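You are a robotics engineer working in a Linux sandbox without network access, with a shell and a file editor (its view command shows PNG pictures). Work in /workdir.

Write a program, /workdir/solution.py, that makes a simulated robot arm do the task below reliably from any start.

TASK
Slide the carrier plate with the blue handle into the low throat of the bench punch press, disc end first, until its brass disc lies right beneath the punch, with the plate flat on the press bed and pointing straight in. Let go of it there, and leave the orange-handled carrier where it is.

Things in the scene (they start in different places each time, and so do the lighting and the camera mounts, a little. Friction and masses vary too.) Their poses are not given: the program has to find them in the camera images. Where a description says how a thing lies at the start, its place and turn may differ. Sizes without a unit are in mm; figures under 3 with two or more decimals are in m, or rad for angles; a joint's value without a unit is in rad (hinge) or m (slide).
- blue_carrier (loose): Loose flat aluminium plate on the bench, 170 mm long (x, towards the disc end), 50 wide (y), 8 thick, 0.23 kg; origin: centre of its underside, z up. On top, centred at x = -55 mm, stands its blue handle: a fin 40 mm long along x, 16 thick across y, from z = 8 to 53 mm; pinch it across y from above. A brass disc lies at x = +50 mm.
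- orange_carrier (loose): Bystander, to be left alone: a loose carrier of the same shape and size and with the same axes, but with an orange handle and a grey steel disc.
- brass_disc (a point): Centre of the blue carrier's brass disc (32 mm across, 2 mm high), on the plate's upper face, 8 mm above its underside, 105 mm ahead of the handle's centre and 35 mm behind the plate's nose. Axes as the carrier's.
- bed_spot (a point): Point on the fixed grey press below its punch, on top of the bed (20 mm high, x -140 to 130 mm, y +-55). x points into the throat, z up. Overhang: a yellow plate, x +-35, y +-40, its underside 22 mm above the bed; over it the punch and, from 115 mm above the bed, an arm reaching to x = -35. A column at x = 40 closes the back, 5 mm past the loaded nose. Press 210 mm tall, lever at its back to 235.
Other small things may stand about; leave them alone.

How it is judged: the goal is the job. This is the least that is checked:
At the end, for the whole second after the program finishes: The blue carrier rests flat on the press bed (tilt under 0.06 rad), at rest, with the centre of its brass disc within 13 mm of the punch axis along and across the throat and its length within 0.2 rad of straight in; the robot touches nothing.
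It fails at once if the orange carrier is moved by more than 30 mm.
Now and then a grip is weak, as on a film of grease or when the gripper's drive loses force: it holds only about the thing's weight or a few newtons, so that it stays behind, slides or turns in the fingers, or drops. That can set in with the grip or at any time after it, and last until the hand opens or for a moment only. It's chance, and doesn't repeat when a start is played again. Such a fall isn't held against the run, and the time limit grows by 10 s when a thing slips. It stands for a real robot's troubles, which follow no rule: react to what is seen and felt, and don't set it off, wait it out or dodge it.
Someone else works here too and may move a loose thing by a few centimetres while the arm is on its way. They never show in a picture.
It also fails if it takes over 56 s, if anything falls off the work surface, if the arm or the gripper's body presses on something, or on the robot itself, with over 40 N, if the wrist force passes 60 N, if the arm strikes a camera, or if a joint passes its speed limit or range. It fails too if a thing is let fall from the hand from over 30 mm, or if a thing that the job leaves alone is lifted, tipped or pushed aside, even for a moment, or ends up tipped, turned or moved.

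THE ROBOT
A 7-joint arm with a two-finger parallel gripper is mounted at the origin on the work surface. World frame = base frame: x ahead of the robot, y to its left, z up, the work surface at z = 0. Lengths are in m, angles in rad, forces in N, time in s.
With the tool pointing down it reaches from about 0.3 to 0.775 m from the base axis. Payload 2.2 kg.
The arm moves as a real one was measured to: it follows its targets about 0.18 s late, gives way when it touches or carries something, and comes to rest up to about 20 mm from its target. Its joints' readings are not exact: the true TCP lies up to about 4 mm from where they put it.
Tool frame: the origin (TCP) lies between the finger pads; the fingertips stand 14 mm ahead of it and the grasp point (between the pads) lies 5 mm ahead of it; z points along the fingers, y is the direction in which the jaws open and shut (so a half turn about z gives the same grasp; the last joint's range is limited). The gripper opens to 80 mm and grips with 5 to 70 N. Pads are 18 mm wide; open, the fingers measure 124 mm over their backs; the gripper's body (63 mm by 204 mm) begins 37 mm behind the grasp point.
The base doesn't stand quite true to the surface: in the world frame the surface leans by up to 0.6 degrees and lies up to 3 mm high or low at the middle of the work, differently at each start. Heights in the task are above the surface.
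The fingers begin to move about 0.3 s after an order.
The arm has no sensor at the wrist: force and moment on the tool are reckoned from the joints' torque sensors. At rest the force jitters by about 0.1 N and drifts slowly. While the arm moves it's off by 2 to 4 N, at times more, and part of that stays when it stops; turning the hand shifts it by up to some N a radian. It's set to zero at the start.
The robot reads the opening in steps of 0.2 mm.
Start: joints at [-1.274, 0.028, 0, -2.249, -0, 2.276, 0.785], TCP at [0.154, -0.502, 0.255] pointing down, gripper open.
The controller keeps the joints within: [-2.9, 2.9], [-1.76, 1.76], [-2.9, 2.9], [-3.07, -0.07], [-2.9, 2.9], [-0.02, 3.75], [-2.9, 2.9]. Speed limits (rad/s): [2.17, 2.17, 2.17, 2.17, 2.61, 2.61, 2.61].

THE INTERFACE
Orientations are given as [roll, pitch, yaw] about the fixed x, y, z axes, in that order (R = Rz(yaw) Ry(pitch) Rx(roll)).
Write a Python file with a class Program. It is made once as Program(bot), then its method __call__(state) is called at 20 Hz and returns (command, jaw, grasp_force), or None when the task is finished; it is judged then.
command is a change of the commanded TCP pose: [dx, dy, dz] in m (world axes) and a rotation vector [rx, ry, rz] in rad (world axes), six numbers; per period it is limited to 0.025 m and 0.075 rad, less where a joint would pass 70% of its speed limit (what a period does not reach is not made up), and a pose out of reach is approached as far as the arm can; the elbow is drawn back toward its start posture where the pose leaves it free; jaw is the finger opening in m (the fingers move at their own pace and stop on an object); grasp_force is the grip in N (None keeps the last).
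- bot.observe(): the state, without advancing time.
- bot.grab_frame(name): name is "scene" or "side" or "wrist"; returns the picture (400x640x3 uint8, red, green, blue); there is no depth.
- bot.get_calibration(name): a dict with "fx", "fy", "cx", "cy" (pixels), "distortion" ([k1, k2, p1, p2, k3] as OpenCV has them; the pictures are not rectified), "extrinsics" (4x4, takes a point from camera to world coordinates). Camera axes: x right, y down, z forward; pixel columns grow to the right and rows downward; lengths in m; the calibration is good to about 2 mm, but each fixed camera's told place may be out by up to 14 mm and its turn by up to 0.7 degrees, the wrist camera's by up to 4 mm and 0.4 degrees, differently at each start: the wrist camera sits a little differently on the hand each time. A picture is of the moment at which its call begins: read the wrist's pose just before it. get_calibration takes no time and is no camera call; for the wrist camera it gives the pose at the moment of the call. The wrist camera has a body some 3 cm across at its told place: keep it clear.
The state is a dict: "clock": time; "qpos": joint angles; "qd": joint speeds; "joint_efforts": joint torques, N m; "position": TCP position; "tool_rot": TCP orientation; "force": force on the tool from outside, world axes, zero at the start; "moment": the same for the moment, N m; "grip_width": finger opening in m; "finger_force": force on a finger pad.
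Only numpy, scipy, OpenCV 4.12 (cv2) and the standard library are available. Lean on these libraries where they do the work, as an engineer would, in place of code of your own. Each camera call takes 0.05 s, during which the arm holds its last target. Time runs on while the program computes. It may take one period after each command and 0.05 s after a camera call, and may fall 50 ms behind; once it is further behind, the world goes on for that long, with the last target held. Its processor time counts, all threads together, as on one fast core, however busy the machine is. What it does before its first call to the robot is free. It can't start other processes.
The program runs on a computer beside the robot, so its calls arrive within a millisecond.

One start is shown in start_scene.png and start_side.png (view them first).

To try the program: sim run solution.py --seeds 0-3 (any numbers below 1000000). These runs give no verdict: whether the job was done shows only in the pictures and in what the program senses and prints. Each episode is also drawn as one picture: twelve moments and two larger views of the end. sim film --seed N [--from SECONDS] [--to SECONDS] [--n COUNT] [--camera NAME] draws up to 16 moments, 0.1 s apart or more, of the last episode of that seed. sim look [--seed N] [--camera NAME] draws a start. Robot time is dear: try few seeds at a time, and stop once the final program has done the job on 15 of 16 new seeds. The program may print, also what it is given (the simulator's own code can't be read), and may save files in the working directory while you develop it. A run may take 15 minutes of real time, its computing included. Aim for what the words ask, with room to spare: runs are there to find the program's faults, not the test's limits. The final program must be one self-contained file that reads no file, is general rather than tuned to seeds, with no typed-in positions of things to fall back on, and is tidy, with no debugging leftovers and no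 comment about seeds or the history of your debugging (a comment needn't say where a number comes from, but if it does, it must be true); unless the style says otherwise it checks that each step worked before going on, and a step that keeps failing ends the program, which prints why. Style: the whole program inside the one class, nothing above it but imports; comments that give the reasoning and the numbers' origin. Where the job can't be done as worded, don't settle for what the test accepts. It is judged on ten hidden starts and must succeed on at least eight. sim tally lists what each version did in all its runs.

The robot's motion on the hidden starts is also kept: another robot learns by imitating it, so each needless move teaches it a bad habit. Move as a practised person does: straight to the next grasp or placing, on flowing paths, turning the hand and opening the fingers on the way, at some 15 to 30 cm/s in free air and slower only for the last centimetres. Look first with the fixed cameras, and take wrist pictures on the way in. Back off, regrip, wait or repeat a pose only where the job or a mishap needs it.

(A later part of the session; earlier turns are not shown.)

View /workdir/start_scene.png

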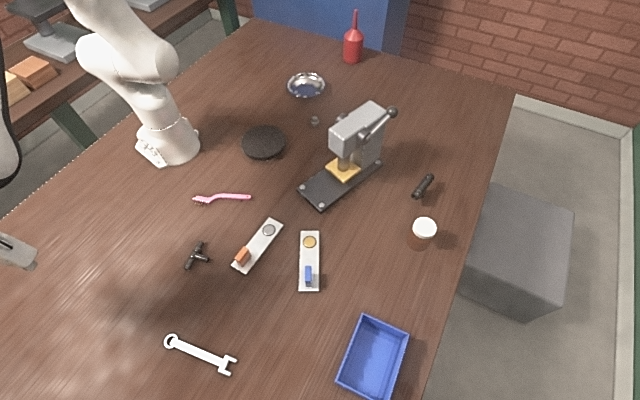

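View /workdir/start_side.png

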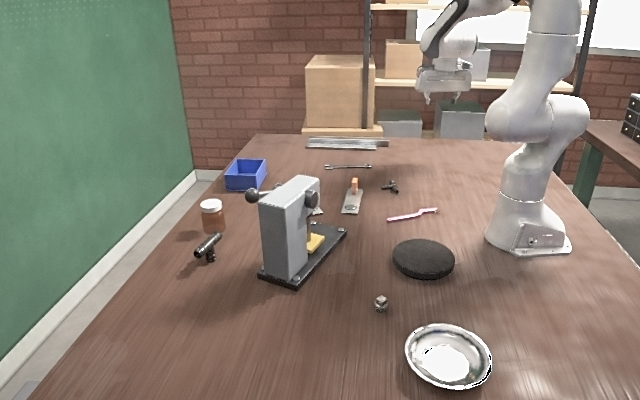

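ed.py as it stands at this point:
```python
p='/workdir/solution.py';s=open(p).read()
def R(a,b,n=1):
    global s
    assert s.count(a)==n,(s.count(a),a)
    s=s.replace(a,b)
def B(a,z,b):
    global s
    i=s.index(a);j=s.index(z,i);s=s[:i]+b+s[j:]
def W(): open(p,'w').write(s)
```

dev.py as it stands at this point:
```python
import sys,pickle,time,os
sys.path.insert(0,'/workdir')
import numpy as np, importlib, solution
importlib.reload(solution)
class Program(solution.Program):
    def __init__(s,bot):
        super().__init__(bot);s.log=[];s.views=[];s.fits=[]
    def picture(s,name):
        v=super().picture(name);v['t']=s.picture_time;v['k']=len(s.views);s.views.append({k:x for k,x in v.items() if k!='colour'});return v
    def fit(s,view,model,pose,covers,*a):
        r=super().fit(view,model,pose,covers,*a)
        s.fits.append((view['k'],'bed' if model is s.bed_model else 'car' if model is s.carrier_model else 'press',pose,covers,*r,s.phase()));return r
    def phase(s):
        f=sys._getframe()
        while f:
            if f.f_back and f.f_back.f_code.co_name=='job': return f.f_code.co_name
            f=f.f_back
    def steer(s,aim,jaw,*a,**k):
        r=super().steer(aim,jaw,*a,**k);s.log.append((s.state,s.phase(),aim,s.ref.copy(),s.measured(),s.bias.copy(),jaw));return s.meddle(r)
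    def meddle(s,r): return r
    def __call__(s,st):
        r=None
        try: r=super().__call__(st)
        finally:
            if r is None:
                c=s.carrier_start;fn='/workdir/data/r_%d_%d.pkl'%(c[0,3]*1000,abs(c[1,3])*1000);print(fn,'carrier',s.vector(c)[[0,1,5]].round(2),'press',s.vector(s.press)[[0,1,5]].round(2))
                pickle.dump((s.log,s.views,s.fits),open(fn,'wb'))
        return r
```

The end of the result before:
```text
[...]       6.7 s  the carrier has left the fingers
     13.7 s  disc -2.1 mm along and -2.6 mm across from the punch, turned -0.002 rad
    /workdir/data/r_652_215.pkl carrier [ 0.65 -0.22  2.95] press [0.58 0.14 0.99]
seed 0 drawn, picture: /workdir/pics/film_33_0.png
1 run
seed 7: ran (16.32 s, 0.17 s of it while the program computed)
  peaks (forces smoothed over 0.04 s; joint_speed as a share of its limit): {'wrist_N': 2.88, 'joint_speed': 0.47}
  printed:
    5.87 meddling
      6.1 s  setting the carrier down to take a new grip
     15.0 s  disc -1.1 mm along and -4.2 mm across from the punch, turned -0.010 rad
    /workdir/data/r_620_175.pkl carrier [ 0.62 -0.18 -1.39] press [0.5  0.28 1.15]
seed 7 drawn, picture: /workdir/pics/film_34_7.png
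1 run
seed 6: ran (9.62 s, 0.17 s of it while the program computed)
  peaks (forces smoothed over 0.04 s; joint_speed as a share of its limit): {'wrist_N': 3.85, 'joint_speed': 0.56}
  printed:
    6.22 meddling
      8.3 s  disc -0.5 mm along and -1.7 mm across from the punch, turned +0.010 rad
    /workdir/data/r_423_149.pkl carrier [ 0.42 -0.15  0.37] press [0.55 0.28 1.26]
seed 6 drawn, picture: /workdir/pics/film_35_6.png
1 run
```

```bash
cd /workdir; sim film --seed 4 --from 6.3 --to 13 --n 16 --camera side; python3 show.py 583_283 lp 6.2 13 | cut -c1-140; cp m.png m2.png;  python3 show.py 652_215 p 5.4 12; python3 show.py 620_175 l 5.6 10 | cut -c1-140
```

View /workdir/m2.png

View /workdir/m.png

```text
picture: /workdir/pics/part_0_4.png
6.22 carry [514 123  91   0 -20 106] aim [  1   5 -28   0   0   0] err [-14 -19  29   0   0   1] bias [ 6  4  6 -2 -1 -2] F [ 1  2 -2] 16 60
6.42 carry [530 134  90   0 -20 105] aim [11  8 -7  0  0 -1] err [-23 -14  13   0   0   1] bias [ 7  4  2 -1 -1 -2] F [-1  2  0] 16 60 [0.24
6.62 carry [539 141  74   0 -20 105] aim [  2   2 -14   0   0   0] err [-16 -13  14   0   1   1] bias [ 8  6  7 -1 -1 -2] F [ 0  2 -1] 16 60
6.88 slide [546 152  63   0 -20 105] aim [36 64 -2  0  0  0] err [ -7 -13  16  -1   0   1] bias [ 7  7  5 -1 -1 -2] F [2 2 1] 19 0 [0.15 0.2
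7.03 slide [555 168  61   0 -20 105] aim [27 48 -1  0  0  0] err [-12 -25  12   0   0   0] bias [ 6  7  0 -1 -1 -2] F [1 1 2] 19 0 [0.14 0.2
7.22 slide [567 188  60   0 -20 105] aim [15 28 -1  0  0  0] err [-16 -29   4   0   0   0] bias [ 7  9  0 -1 -1 -2] F [2 2 1] 19 0 [0.1  0.3
7.42 recov [575 203  59   0 -20 105] aim [-1 -2  0  0  0  0] err [-11 -19   0  -1  -1   0] bias [ 7  8  2  0 -1 -2] F [ 1  3 -1] 8 0 [0.04 0
7.58 recov [574 202  59   0 -20 105] aim [0 0 0 0 0 0] err [-2 -3 -1 -1 -1  0] bias [ 7  8  2  0 -1 -2] F [ 0  3 -2] 0 0 [0.   0.38 2.81 2.8
7.72 recov [574 202  59   0 -20 105] aim [0 0 0 0 0 0] err [ 2  4  0 -2 -1  1] bias [ 7  8  2  0 -1 -2] F [ 0  3 -2] 0 0 [-0.02  0.39  2.8  
7.88 recov [574 202  59   0 -20 105] aim [0 0 0 0 0 0] err [ 4  1 -1 -2  0  0] bias [ 7  8  2  0 -1 -2] F [ 1  5 -3] 11 0 [-0.02  0.39  2.79
8.07 grasp [574 202  71   0 -20 105] aim [ 0  0 76  0  0  0] err [  4   0 -13  -2   0   0] bias [ 5  8  2  0 -1 -2] F [ 2  6 -2] 31 0 [-0.02
8.22 grasp [565 188  89   0 -23 105] aim [-41 -62  58   0 -14   0] err [ 13  13 -30  -1   3   0] bias [ 2  8  2  1 -1 -2] F [ 2  6 -3] 46 0 
8.38 grasp [552 169 108   0 -28 105] aim [-29 -43  33   0 -10   0] err [ 28  31 -41  -1   6  -2] bias [-1  8  9  1 -1 -1] F [ 3  7 -4] 55 0 
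8.57 grasp [538 147 126   0 -33 104] aim [-16 -25   9   0  -7  -1] err [ 34  33 -30   0   7  -2] bias [-9  4 11  1 -1  0] F [ 2  5 -3] 56 0 
8.72 grasp [531 136 120   0 -37 104] aim [ -8 -13 -33   0  -4   0] err [27 23 -2  0  7 -1] bias [-14   4   9   1  -1   1] F [2 3 0] 56 0 [0.
8.93 grasp [525 125  94   1 -39 104] aim [ -2  -3 -43   0  -1   0] err [ 7 11 33  1  3 -1] bias [-9  7  7 -1 -1  1] F [1 2 2] 56 0 [0.1  0.7
9.12 grasp [523 122  69   1 -40 104] aim [  0  -1 -25   0   0   0] err [-6  4 38  0  1  0] bias [-2  7  2 -1 -1  1] F [1 3 2] 56 0 [0.17 0.8
9.32 grasp [524 122  53   1 -40 104] aim [ 0  0 -8  0  0  0] err [-11   1  26   0   2   0] bias [ 3  6  0 -1 -2  0] F [0 3 1] 56 0 [0.22 0.9
9.47 grasp [524 122  47   1 -40 104] aim [ 0  0 -2  0  0  0] err [-9 -1 13  1  2  0] bias [ 6  7  3 -1 -3  0] F [0 3 2] 56 0 [0.25 0.98 2.92
9.68 grasp [524 123  45   1 -40 104] aim [0 0 0 0 0 0] err [-2 -1  3  1  0  0] bias [ 4  7  3 -1 -2  1] F [2 3 1] 56 0 [0.28 1.   2.94 2.13]
9.82 grasp [524 123  45   1 -40 104] aim [0 0 0 0 0 0] err [0 0 1 1 0 0] bias [ 3  7  3 -1 -2  1] F [2 2 1] 56 0 [0.29 1.   2.95 2.12]
9.97 grasp [524 123  45   1 -40 104] aim [0 0 0 0 0 0] err [0 2 2 0 0 0] bias [ 3  6  2 -1 -2  1] F [2 2 0] 50 0 [0.3  1.   2.95 2.12]
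10.12 grasp [524 123  45   1 -40 104] aim [0 0 0 0 0 0] err [0 2 2 0 0 0] bias [ 3  5  1 -1 -2  1] F [1 2 0] 35 0 [0.31 1.   2.96 2.12]
10.28 grasp [524 123  45   1 -40 104] aim [0 0 0 0 0 0] err [ 0  1  1  0  0 -1] bias [ 2  5  1 -1 -2  1] F [1 3 0] 20 0 [0.32 1.   2.96 2.12
10.47 carry [531 132  67   0 -31 105] aim [ 9 12 18  0 11  0] err [ -6  -9 -21   1  -9  -1] bias [ 2  5  1 -2 -1  2] F [0 2 1] 16 60 [0.32 1
10.68 carry [538 141  76   0 -24 105] aim [  5   5 -11   0   4   1] err [ -7 -18 -26  -1 -10   1] bias [ 1 10  9  0 -1 -1] F [ 1  2 -3] 16 6
10.88 slide [547 154  65   0 -22 106] aim [37 65 -3  0  2  0] err [-12 -16  -6  -1  -6   1] bias [ 3 10 19  0  1 -1] F [ 0  3 -3] 16 60 [0.1
11.03 slide [556 170  62   0 -22 106] aim [28 49 -1  0  1  0] err [-18 -20   3   0  -3   1] bias [ 5  5 18  0  2 -1] F [ 0  3 -3] 16 60 [0.0
11.22 slide [567 190  59   0 -21 105] aim [16 28 -1  0  1  0] err [-20 -28  10   0  -2   1] bias [ 8  7  9  0  2 -1] F [-1  3 -1] 16 60 [0.0
11.43 slide [576 207  58   0 -21 105] aim [ 6 10  0  0  0  0] err [-15 -27   3   0  -2   1] bias [ 9 12  9  0  2 -1] F [ 0  4 -1] 16 60 [-0.
11.62 slide [581 216  58   0 -21 104] aim [1 2 0 0 0 0] err [ -6 -13   2   0  -2   1] bias [ 7 12  9  0  3 -1] F [1 3 1] 16 60 [-0.04  0.48 
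11.78 relea [581 216  58   0 -20 104] aim [0 0 0 0 0 0] err [-1 -3  2  0 -1  1] bias [ 7 10  9  0  3 -1] F [2 3 2] 16 60 [-0.07  0.48  2.76 
11.93 relea [581 216  58   0 -20 104] aim [0 0 0 0 0 0] err [ 0  0  1  0 -1  1] bias [ 7 10  9  0  3 -1] F [1 3 3] 16 60 [-0.09  0.48  2.76 
12.07 relea [581 216  58   0 -20 104] aim [0 0 0 0 0 0] err [1 0 1 0 0 1] bias [ 7 10  9  0  3 -1] F [1 4 2] 16 60 [-0.09  0.48  2.75  2.83]
12.22 relea [579 214  61   0 -20 104] aim [ -9 -15  57   0   0   0] err [ 2  2 -3  0  0  0] bias [ 7 11  9  0  3 -1] F [2 5 0] 27 0 [-0.09  
12.38 relea [574 205  80   0 -20 104] aim [-3 -6 38  0  0  0] err [  7   9 -24   0   0   0] bias [ 6 12 11  0  2 -1] F [2 5 1] 41 0 [-0.09  
12.53 relea [572 201  96   0 -20 104] aim [-1 -2 22  0  0  0] err [ 12  11 -35  -1   0   0] bias [ 3 11 13  0  2 -1] F [ 2  6 -2] 54 0 [-0.1
12.68 relea [571 200 108   0 -20 104] aim [ 0 -1 10  0  0  0] err [ 15   8 -32   0  -1   0] bias [-5  8 19  1  3 -1] F [ 2  5 -1] 56 0 [-0.1
12.82 relea [571 199 115   0 -20 104] aim [0 0 3 0 0 0] err [ 12   3 -17   0  -1   0] bias [-8  8 18  1  3 -1] F [ 2  3 -1] 56 0 [-0.14  0.4
5.62 carry [ 577 -158  119    0  -20  437] aim [-313  183    1    0    0 -321] err [ 36 -18  -2   0   0  30] bias [-6  2  7  0 -1  1] F [-5 
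5.82 carry [ 556 -145  119    0  -20  416] aim [-280  180    0    0    0 -299] err [ 31 -15  -3   0   0  31] bias [-6  0  8  0 -1 -1] F [-3 
5.97 carry [ 542 -134  119    0  -20  400] aim [-249  183    0    0    0 -283] err [ 27 -17  -6   0   0  31] bias [-5 -1 12  0 -1 -1] F [-4 
6.17 recov [ 539 -134  136    0  -20  388] aim [ 36 -32  10   0   0  12] err [ 10  -7 -20   0   0  20] bias [-6  1 13  0  0 -1] F [-4  0 -3]
6.32 recov [ 549 -144  143    0  -20  389] aim [ 26 -23   3   0   0  10] err [ -7   8 -15   0   0   6] bias [-8  3 12  0  0 -3] F [-5  1 -2]
6.47 recov [ 560 -154  131    0  -20  394] aim [ 14 -13 -42   0   0   6] err [-20  17  11   1   0  -4] bias [-6  2 10  0  0 -4] F [-5  1  0]
6.62 recov [ 569 -161  107    0  -20  397] aim [  6  -5 -62   0   0   2] err [-25  17  38   1   0  -8] bias [ 0  0  9 -1 -1 -2] F [-5  2  3]
6.77 recov [ 573 -165   86    0  -21  399] aim [  2  -2 -41   0   0   1] err [-23  14  47   0   0  -7] bias [ 7 -3  3 -1  0  1] F [-5  1  1]
6.92 recov [ 574 -166   69    0  -21  400] aim [  1   0 -24   0   0   0] err [-13   6  38   0   0  -4] bias [ 8 -4  0  0  0  1] F [-4  0  1]
7.07 recov [ 575 -166   57    0  -21  400] aim [  0   0 -12   0   0   0] err [-4  2 21 -1  0 -2] bias [ 7 -3  4  0  0  1] F [-5 -1  0] 16 5 
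7.22 recov [ 575 -166   49    0  -21  400] aim [ 0  0 -4  0  0  0] err [-2  1 10 -1  0 -1] bias [ 6 -3  9  0  0  1] F [-5  1  1] 16 5 [-0.1 
7.37 recov [ 575 -167   47    0  -21  400] aim [ 0  0 -1  0  0  0] err [-2  1  6 -1  0 -1] bias [ 6 -3  8  0  0  1] F [-5  2  2] 16 5 [-0.1 
7.52 recov [ 575 -167   46    0  -21  400] aim [0 0 0 0 0 0] err [-1  1  7  0  0 -1] bias [ 6 -4  4  0  0  2] F [-5  1  2] 16 5 [-0.1  -0.19
7.67 recov [ 575 -167   46    0  -21  400] aim [0 0 0 0 0 0] err [-1  1  6  0  0 -1] bias [ 6 -4  1  0  0  2] F [-4  2  3] 16 5 [-0.1  -0.19
7.82 recov [ 575 -167   45    0  -21  400] aim [0 0 0 0 0 0] err [-1  2  2  0  0  0] bias [ 6 -5  1  0  0  2] F [-4  2  2] 16 5 [-0.1  -0.19
7.97 recov [ 575 -167   45    0  -21  400] aim [0 0 0 0 0 0] err [-1  1  1  0  0  0] bias [ 6 -5  1  0  0  2] F [-4  2  2] 16 5 [-0.1  -0.19
8.12 recov [ 575 -167   45    0  -21  400] aim [0 0 0 0 0 0] err [-1  1  1  0  0  0] bias [ 6 -5  1  0  0  2] F [-5  2  2] 16 5 [-0.1  -0.19
8.32 grasp [ 575 -165   43    0  -20  399] aim [ 0  1 -1  0  0  0] err [-1 -2  4  0  0  0] bias [ 6 -4  2  0  0  2] F [-5  1  2] 32 0 [-0.1 
8.47 grasp [ 575 -164   41    0  -20  399] aim [ 0  0 -1  0  0  0] err [-1 -3  5  0  0  0] bias [ 6 -4  2  0  0  2] F [-4  1  2] 47 0 [-0.1 
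8.62 grasp [ 575 -164   41    0  -20  399] aim [0 0 0 0 0 0] err [ 0 -3  4  0  0  1] bias [ 6 -2  1  0  0  1] F [-4  0  2] 55 0 [-0.1  -0.19
8.77 grasp [ 575 -164   41    0  -20  399] aim [0 0 0 0 0 0] err [ 0 -3  2  0  0  1] bias [ 6 -1  0  1  0  1] F [-4  0  2] 54 0 [-0.1  -0.19
8.92 grasp [ 575 -164   41    0  -20  399] aim [0 0 0 0 0 0] err [ 0 -2  1  0  0  1] bias [ 7 -1  1  1  0  1] F [-4  0  1] 40 0 [-0.1  -0.19
9.07 grasp [ 575 -164   41    0  -20  399] aim [0 0 0 0 0 0] err [ 0 -1  0  0  0  1] bias [ 7 -1  1  1  0  0] F [-4  0  1] 25 0 [-0.1  -0.19
9.27 carry [ 575 -164   61    0  -20  399] aim [ 0  0 56  0  0  0] err [  0  -1 -19   0   0   1] bias [ 6 -1  1  1  0  0] F [-4  0  1] 16 60
9.47 carry [ 575 -164   87    0  -20  399] aim [ 0  0 30  0  0  0] err [  3  -1 -41   1   0   1] bias [ 5  0  4  0  0 -1] F [-6  1 -2] 16 60
9.62 carry [ 568 -159  101    0  -20  393] aim [-300  191   16    0    0 -275] err [ 13  -6 -41   1   1   7] bias [ 2  1 13  0  0 -1] F [-5 
9.82 carry [ 546 -144  113    0  -20  371] aim [-260  189    4    0    0 -254] err [ 34 -21 -18   0   0  25] bias [-2  2 12  0  0  0] F [-4
```

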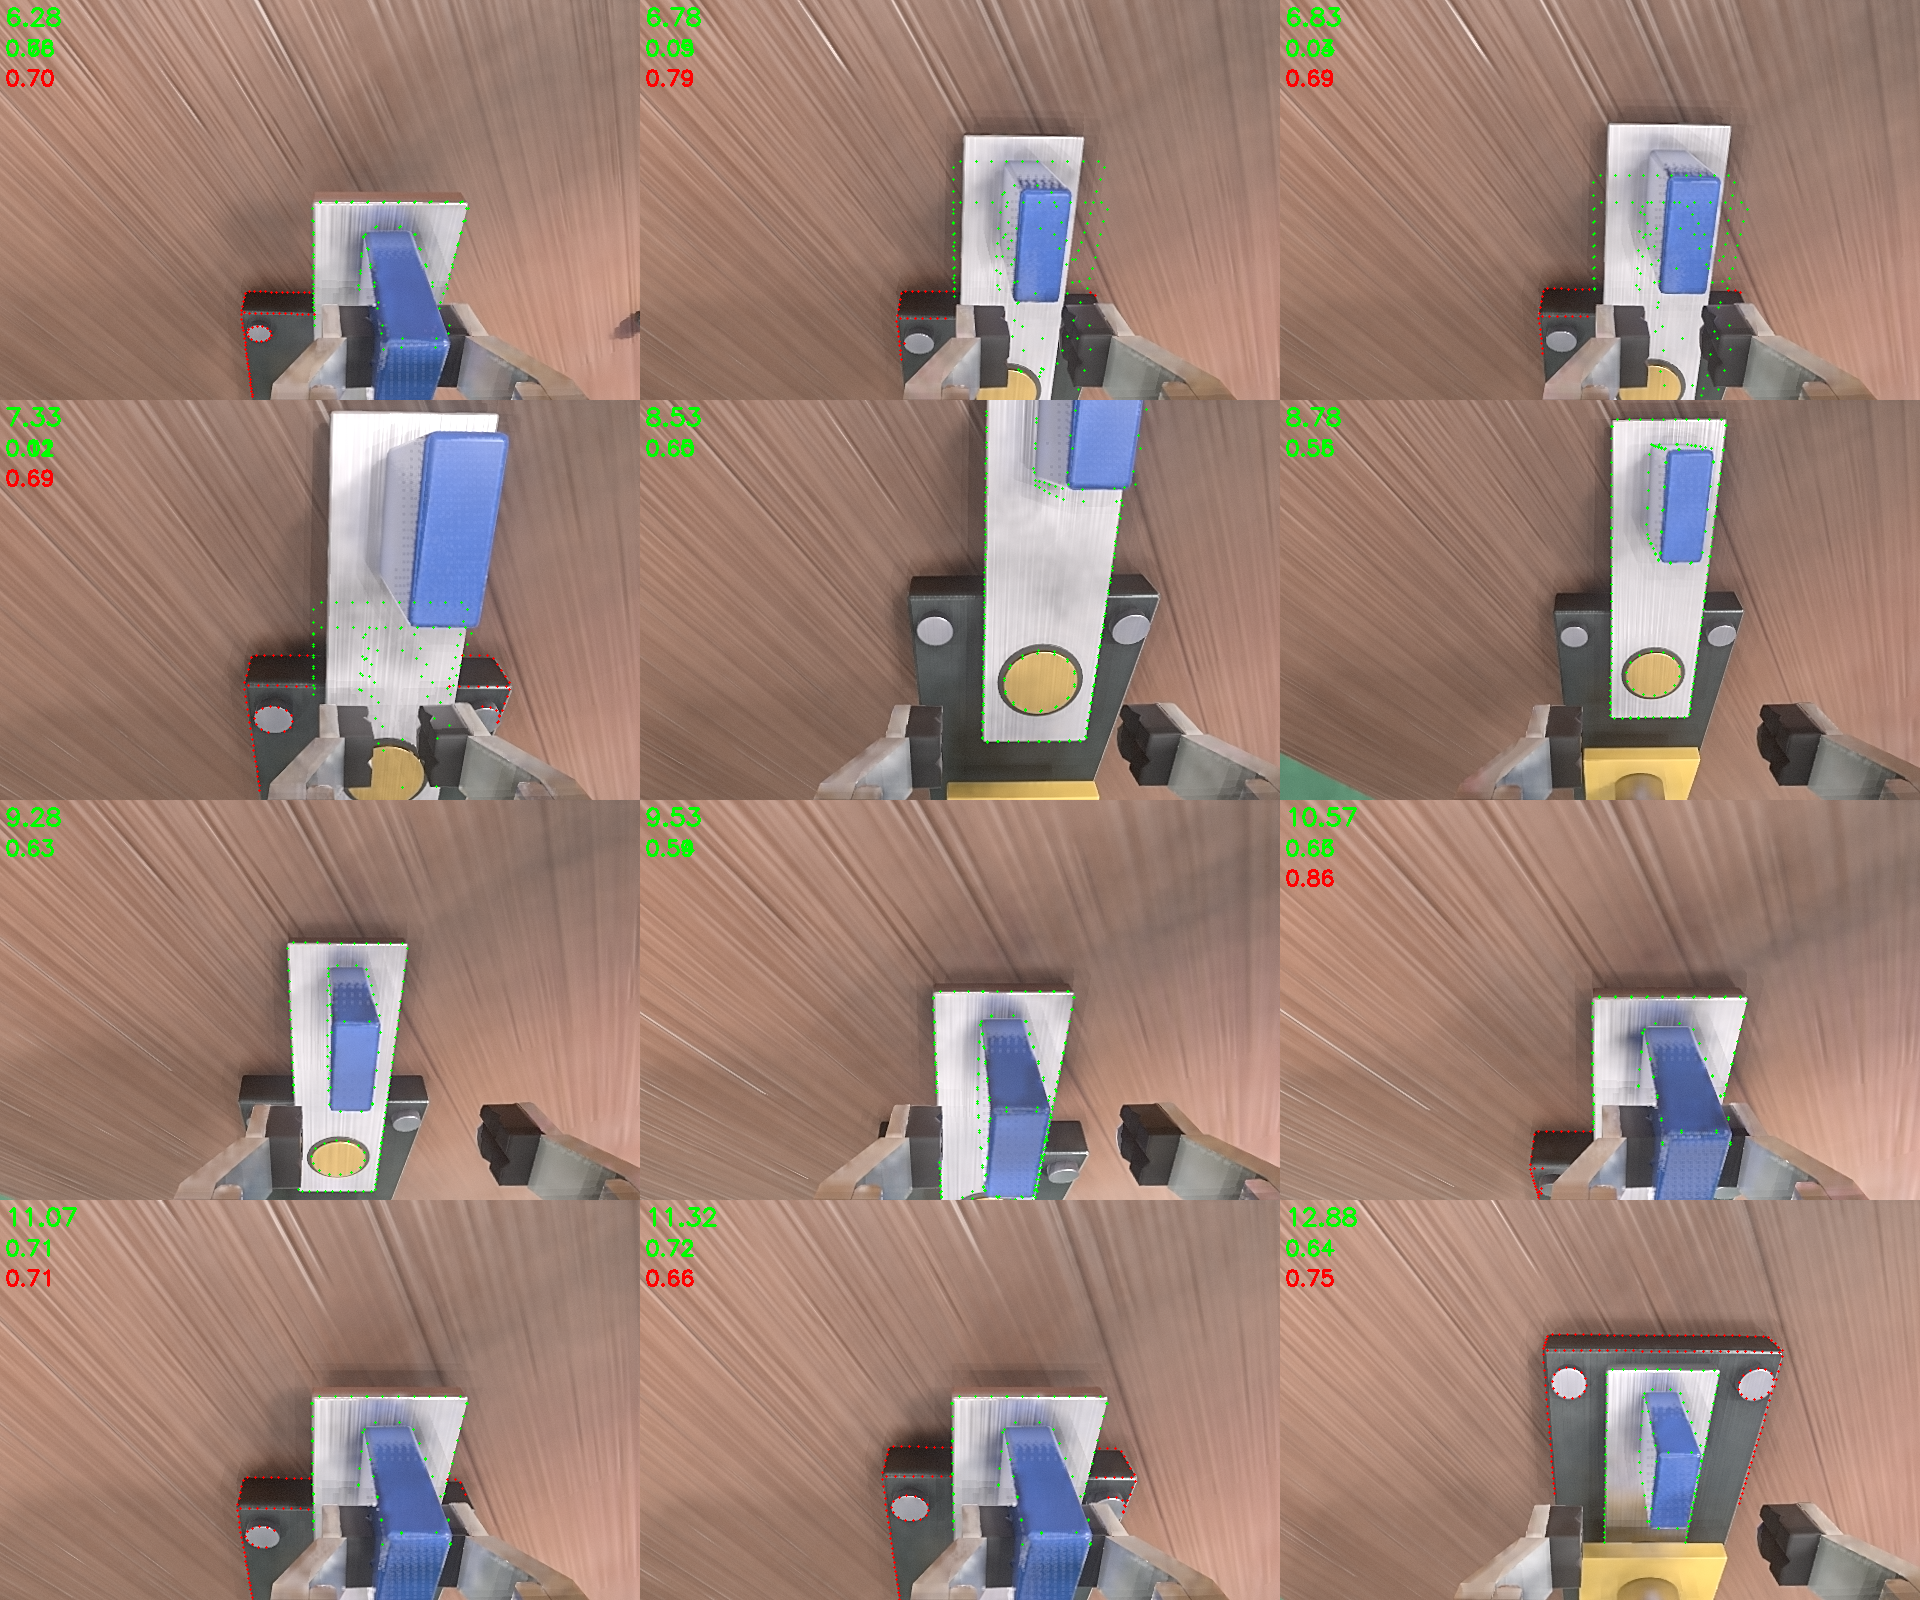

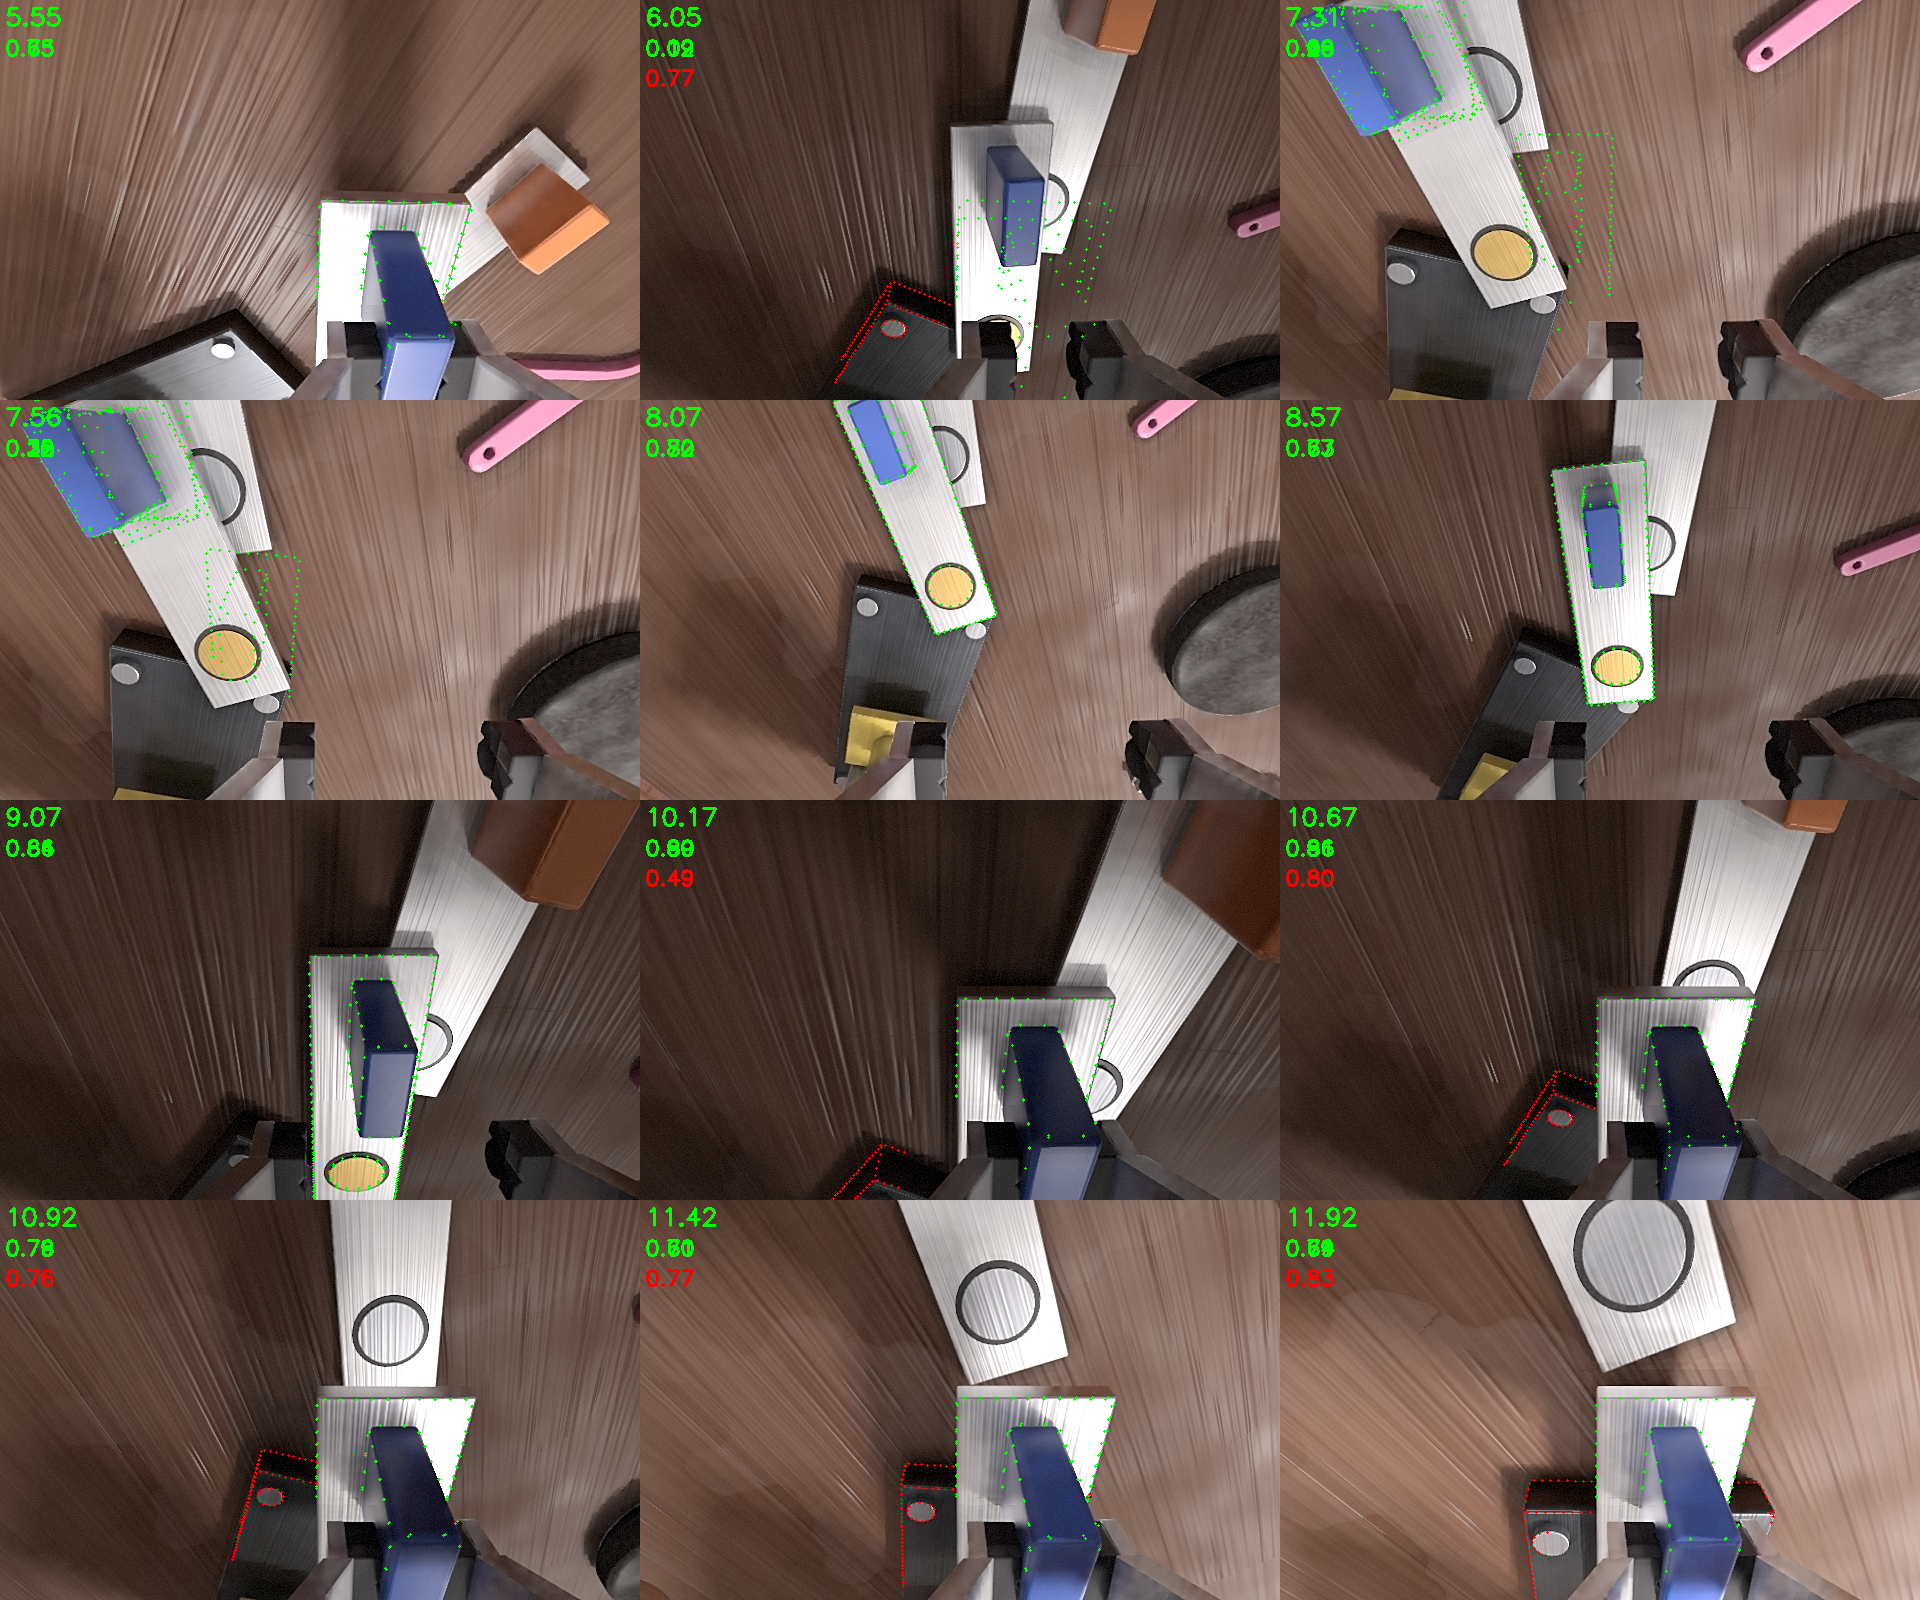

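```bash
cd /workdir; python3 - <<'E'
from ed import *
R('''        self.carrier = view["hand"] @ self.in_hand
        self.locate_press(view, enough=0.65)''','''        if not self.misses:
            self.carrier = view["hand"] @ self.in_hand
        self.locate_press(view, enough=0.65)''')
B('''            unseen = now - self.carrier_seen
''','''            if above < min(rise, 0.035)''','''            back = 0.0
            if closing_since is None and now - self.carrier_seen > 1.0:
                # Stay high until it is seen. If it is lost, take a wider view from further back.
                lost = self.fallen or now - max(began, self.carrier_seen) > 5
                rise, back = max(rise, 0.16 if lost else 0.10), 0.04 * lost
            aim = self.shifted(goal, rise, back)
''')
R('''        goal = self.ref + [-back * np.cos(self.ref[5]), -back * np.sin(self.ref[5]), height, 0, 0, 0]
        began = self.state["clock"]
''','''        began, goal = self.state["clock"], self.shifted(self.ref, height, back)
''')
R("goal + [0, 0, rise, 0, 0, 0], 0.0","self.shifted(goal, rise), 0.0")
R('''    def start_servo(self):''','''    @staticmethod
    def shifted(vector, up, back=0.0):
        return vector + [-back * np.cos(vector[5]), -back * np.sin(vector[5]), up, 0, 0, 0]

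    def start_servo(self):''')
R("def rise(self, height, jaw, back=0.0):","def rise(self, height, back=0.0):")
R("self.rise(0.06, self.OPEN)","self.rise(0.06)");R("self.rise(0.06, self.OPEN, back","self.rise(0.06, back")
R("self.steer(goal, jaw, self.SLOW, self.FAST)","self.steer(goal, self.OPEN, self.SLOW, self.FAST)")
W()
E
sim run dev.py --seeds 8-15 | grep -v drawn
```

```text
seed 8: ran (9.5 s, 0.3 s of it while the program computed)
  peaks (forces smoothed over 0.04 s; joint_speed as a share of its limit): {'wrist_N': 3.07, 'joint_speed': 0.34}; upsets: ['blue_carrier was moved 16 mm at 2.0 s']
  printed:
      8.2 s  disc -0.6 mm along and -2.5 mm across from the punch, turned +0.002 rad
    /workdir/data/r_557_246.pkl carrier [ 0.56 -0.25  2.17] press [0.48 0.15 1.56]
seed 9: ran (15.83 s, 0.18 s of it while the program computed)
  peaks (forces smoothed over 0.04 s; joint_speed as a share of its limit): {'wrist_N': 3.91, 'joint_speed': 0.67}; upsets: ['blue_carrier was moved 22 mm at 3.9 s']
  printed:
     14.5 s  disc -0.8 mm along and +4.9 mm across from the punch, turned +0.042 rad
    /workdir/data/r_409_45.pkl carrier [ 0.41 -0.05  0.02] press [0.62 0.25 1.55]
seed 10: ran (10.11 s, 0.11 s of it while the program computed)
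  peaks (forces smoothed over 0.04 s; joint_speed as a share of its limit): {'wrist_N': 3.54, 'joint_speed': 0.46}
  printed:
      8.8 s  disc -4.2 mm along and -2.9 mm across from the punch, turned -0.004 rad
    /workdir/data/r_613_46.pkl carrier [ 0.61 -0.05  2.51] press [0.69 0.24 1.09]
seed 11: ran (9.62 s, 0.38 s of it while the program computed)
  peaks (forces smoothed over 0.04 s; joint_speed as a share of its limit): {'wrist_N': 3.41, 'joint_speed': 0.46}
  printed:
      8.3 s  disc -0.0 mm along and -1.1 mm across from the punch, turned -0.001 rad
    /workdir/data/r_500_265.pkl carrier [ 0.5  -0.27  1.03] press [0.48 0.1  1.  ]
seed 12: ran (9.97 s, 0.17 s of it while the program computed)
  peaks (forces smoothed over 0.04 s; joint_speed as a share of its limit): {'wrist_N': 3.98, 'joint_speed': 0.42}
  printed:
      8.7 s  disc -1.1 mm along and -2.2 mm across from the punch, turned +0.002 rad
    /workdir/data/r_621_96.pkl carrier [ 0.62 -0.1   2.45] press [0.61 0.16 1.11]
seed 13: ran (9.75 s, 0.2 s of it while the program computed)
  peaks (forces smoothed over 0.04 s; joint_speed as a share of its limit): {'wrist_N': 3.92, 'joint_speed': 0.52}; upsets: ['blue_carrier was moved 32 mm at 2.2 s']
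  printed:
      8.4 s  disc -3.6 mm along and -1.8 mm across from the punch, turned -0.013 rad
    /workdir/data/r_655_114.pkl carrier [ 0.66 -0.11  1.69] press [0.55 0.13 1.17]
seed 14: ran (11.97 s, 0.22 s of it while the program computed)
  peaks (forces smoothed over 0.04 s; joint_speed as a share of its limit): {'wrist_N': 3.58, 'joint_speed': 0.42}
  printed:
     10.7 s  disc -2.4 mm along and -1.4 mm across from the punch, turned -0.011 rad
    /workdir/data/r_591_35.pkl carrier [ 0.59 -0.04 -1.75] press [0.55 0.25 1.62]
seed 15: ran (9.92 s, 0.17 s of it while the program computed)
  peaks (forces smoothed over 0.04 s; joint_speed as a share of its limit): {'wrist_N': 3.48, 'joint_speed': 0.63}
  printed:
      8.6 s  disc +1.8 mm along and -7.6 mm across from the punch, turned -0.050 rad
    /workdir/data/r_354_144.pkl carrier [ 0.35 -0.14  0.05] press [0.62 0.12 1.01]
8 run
```

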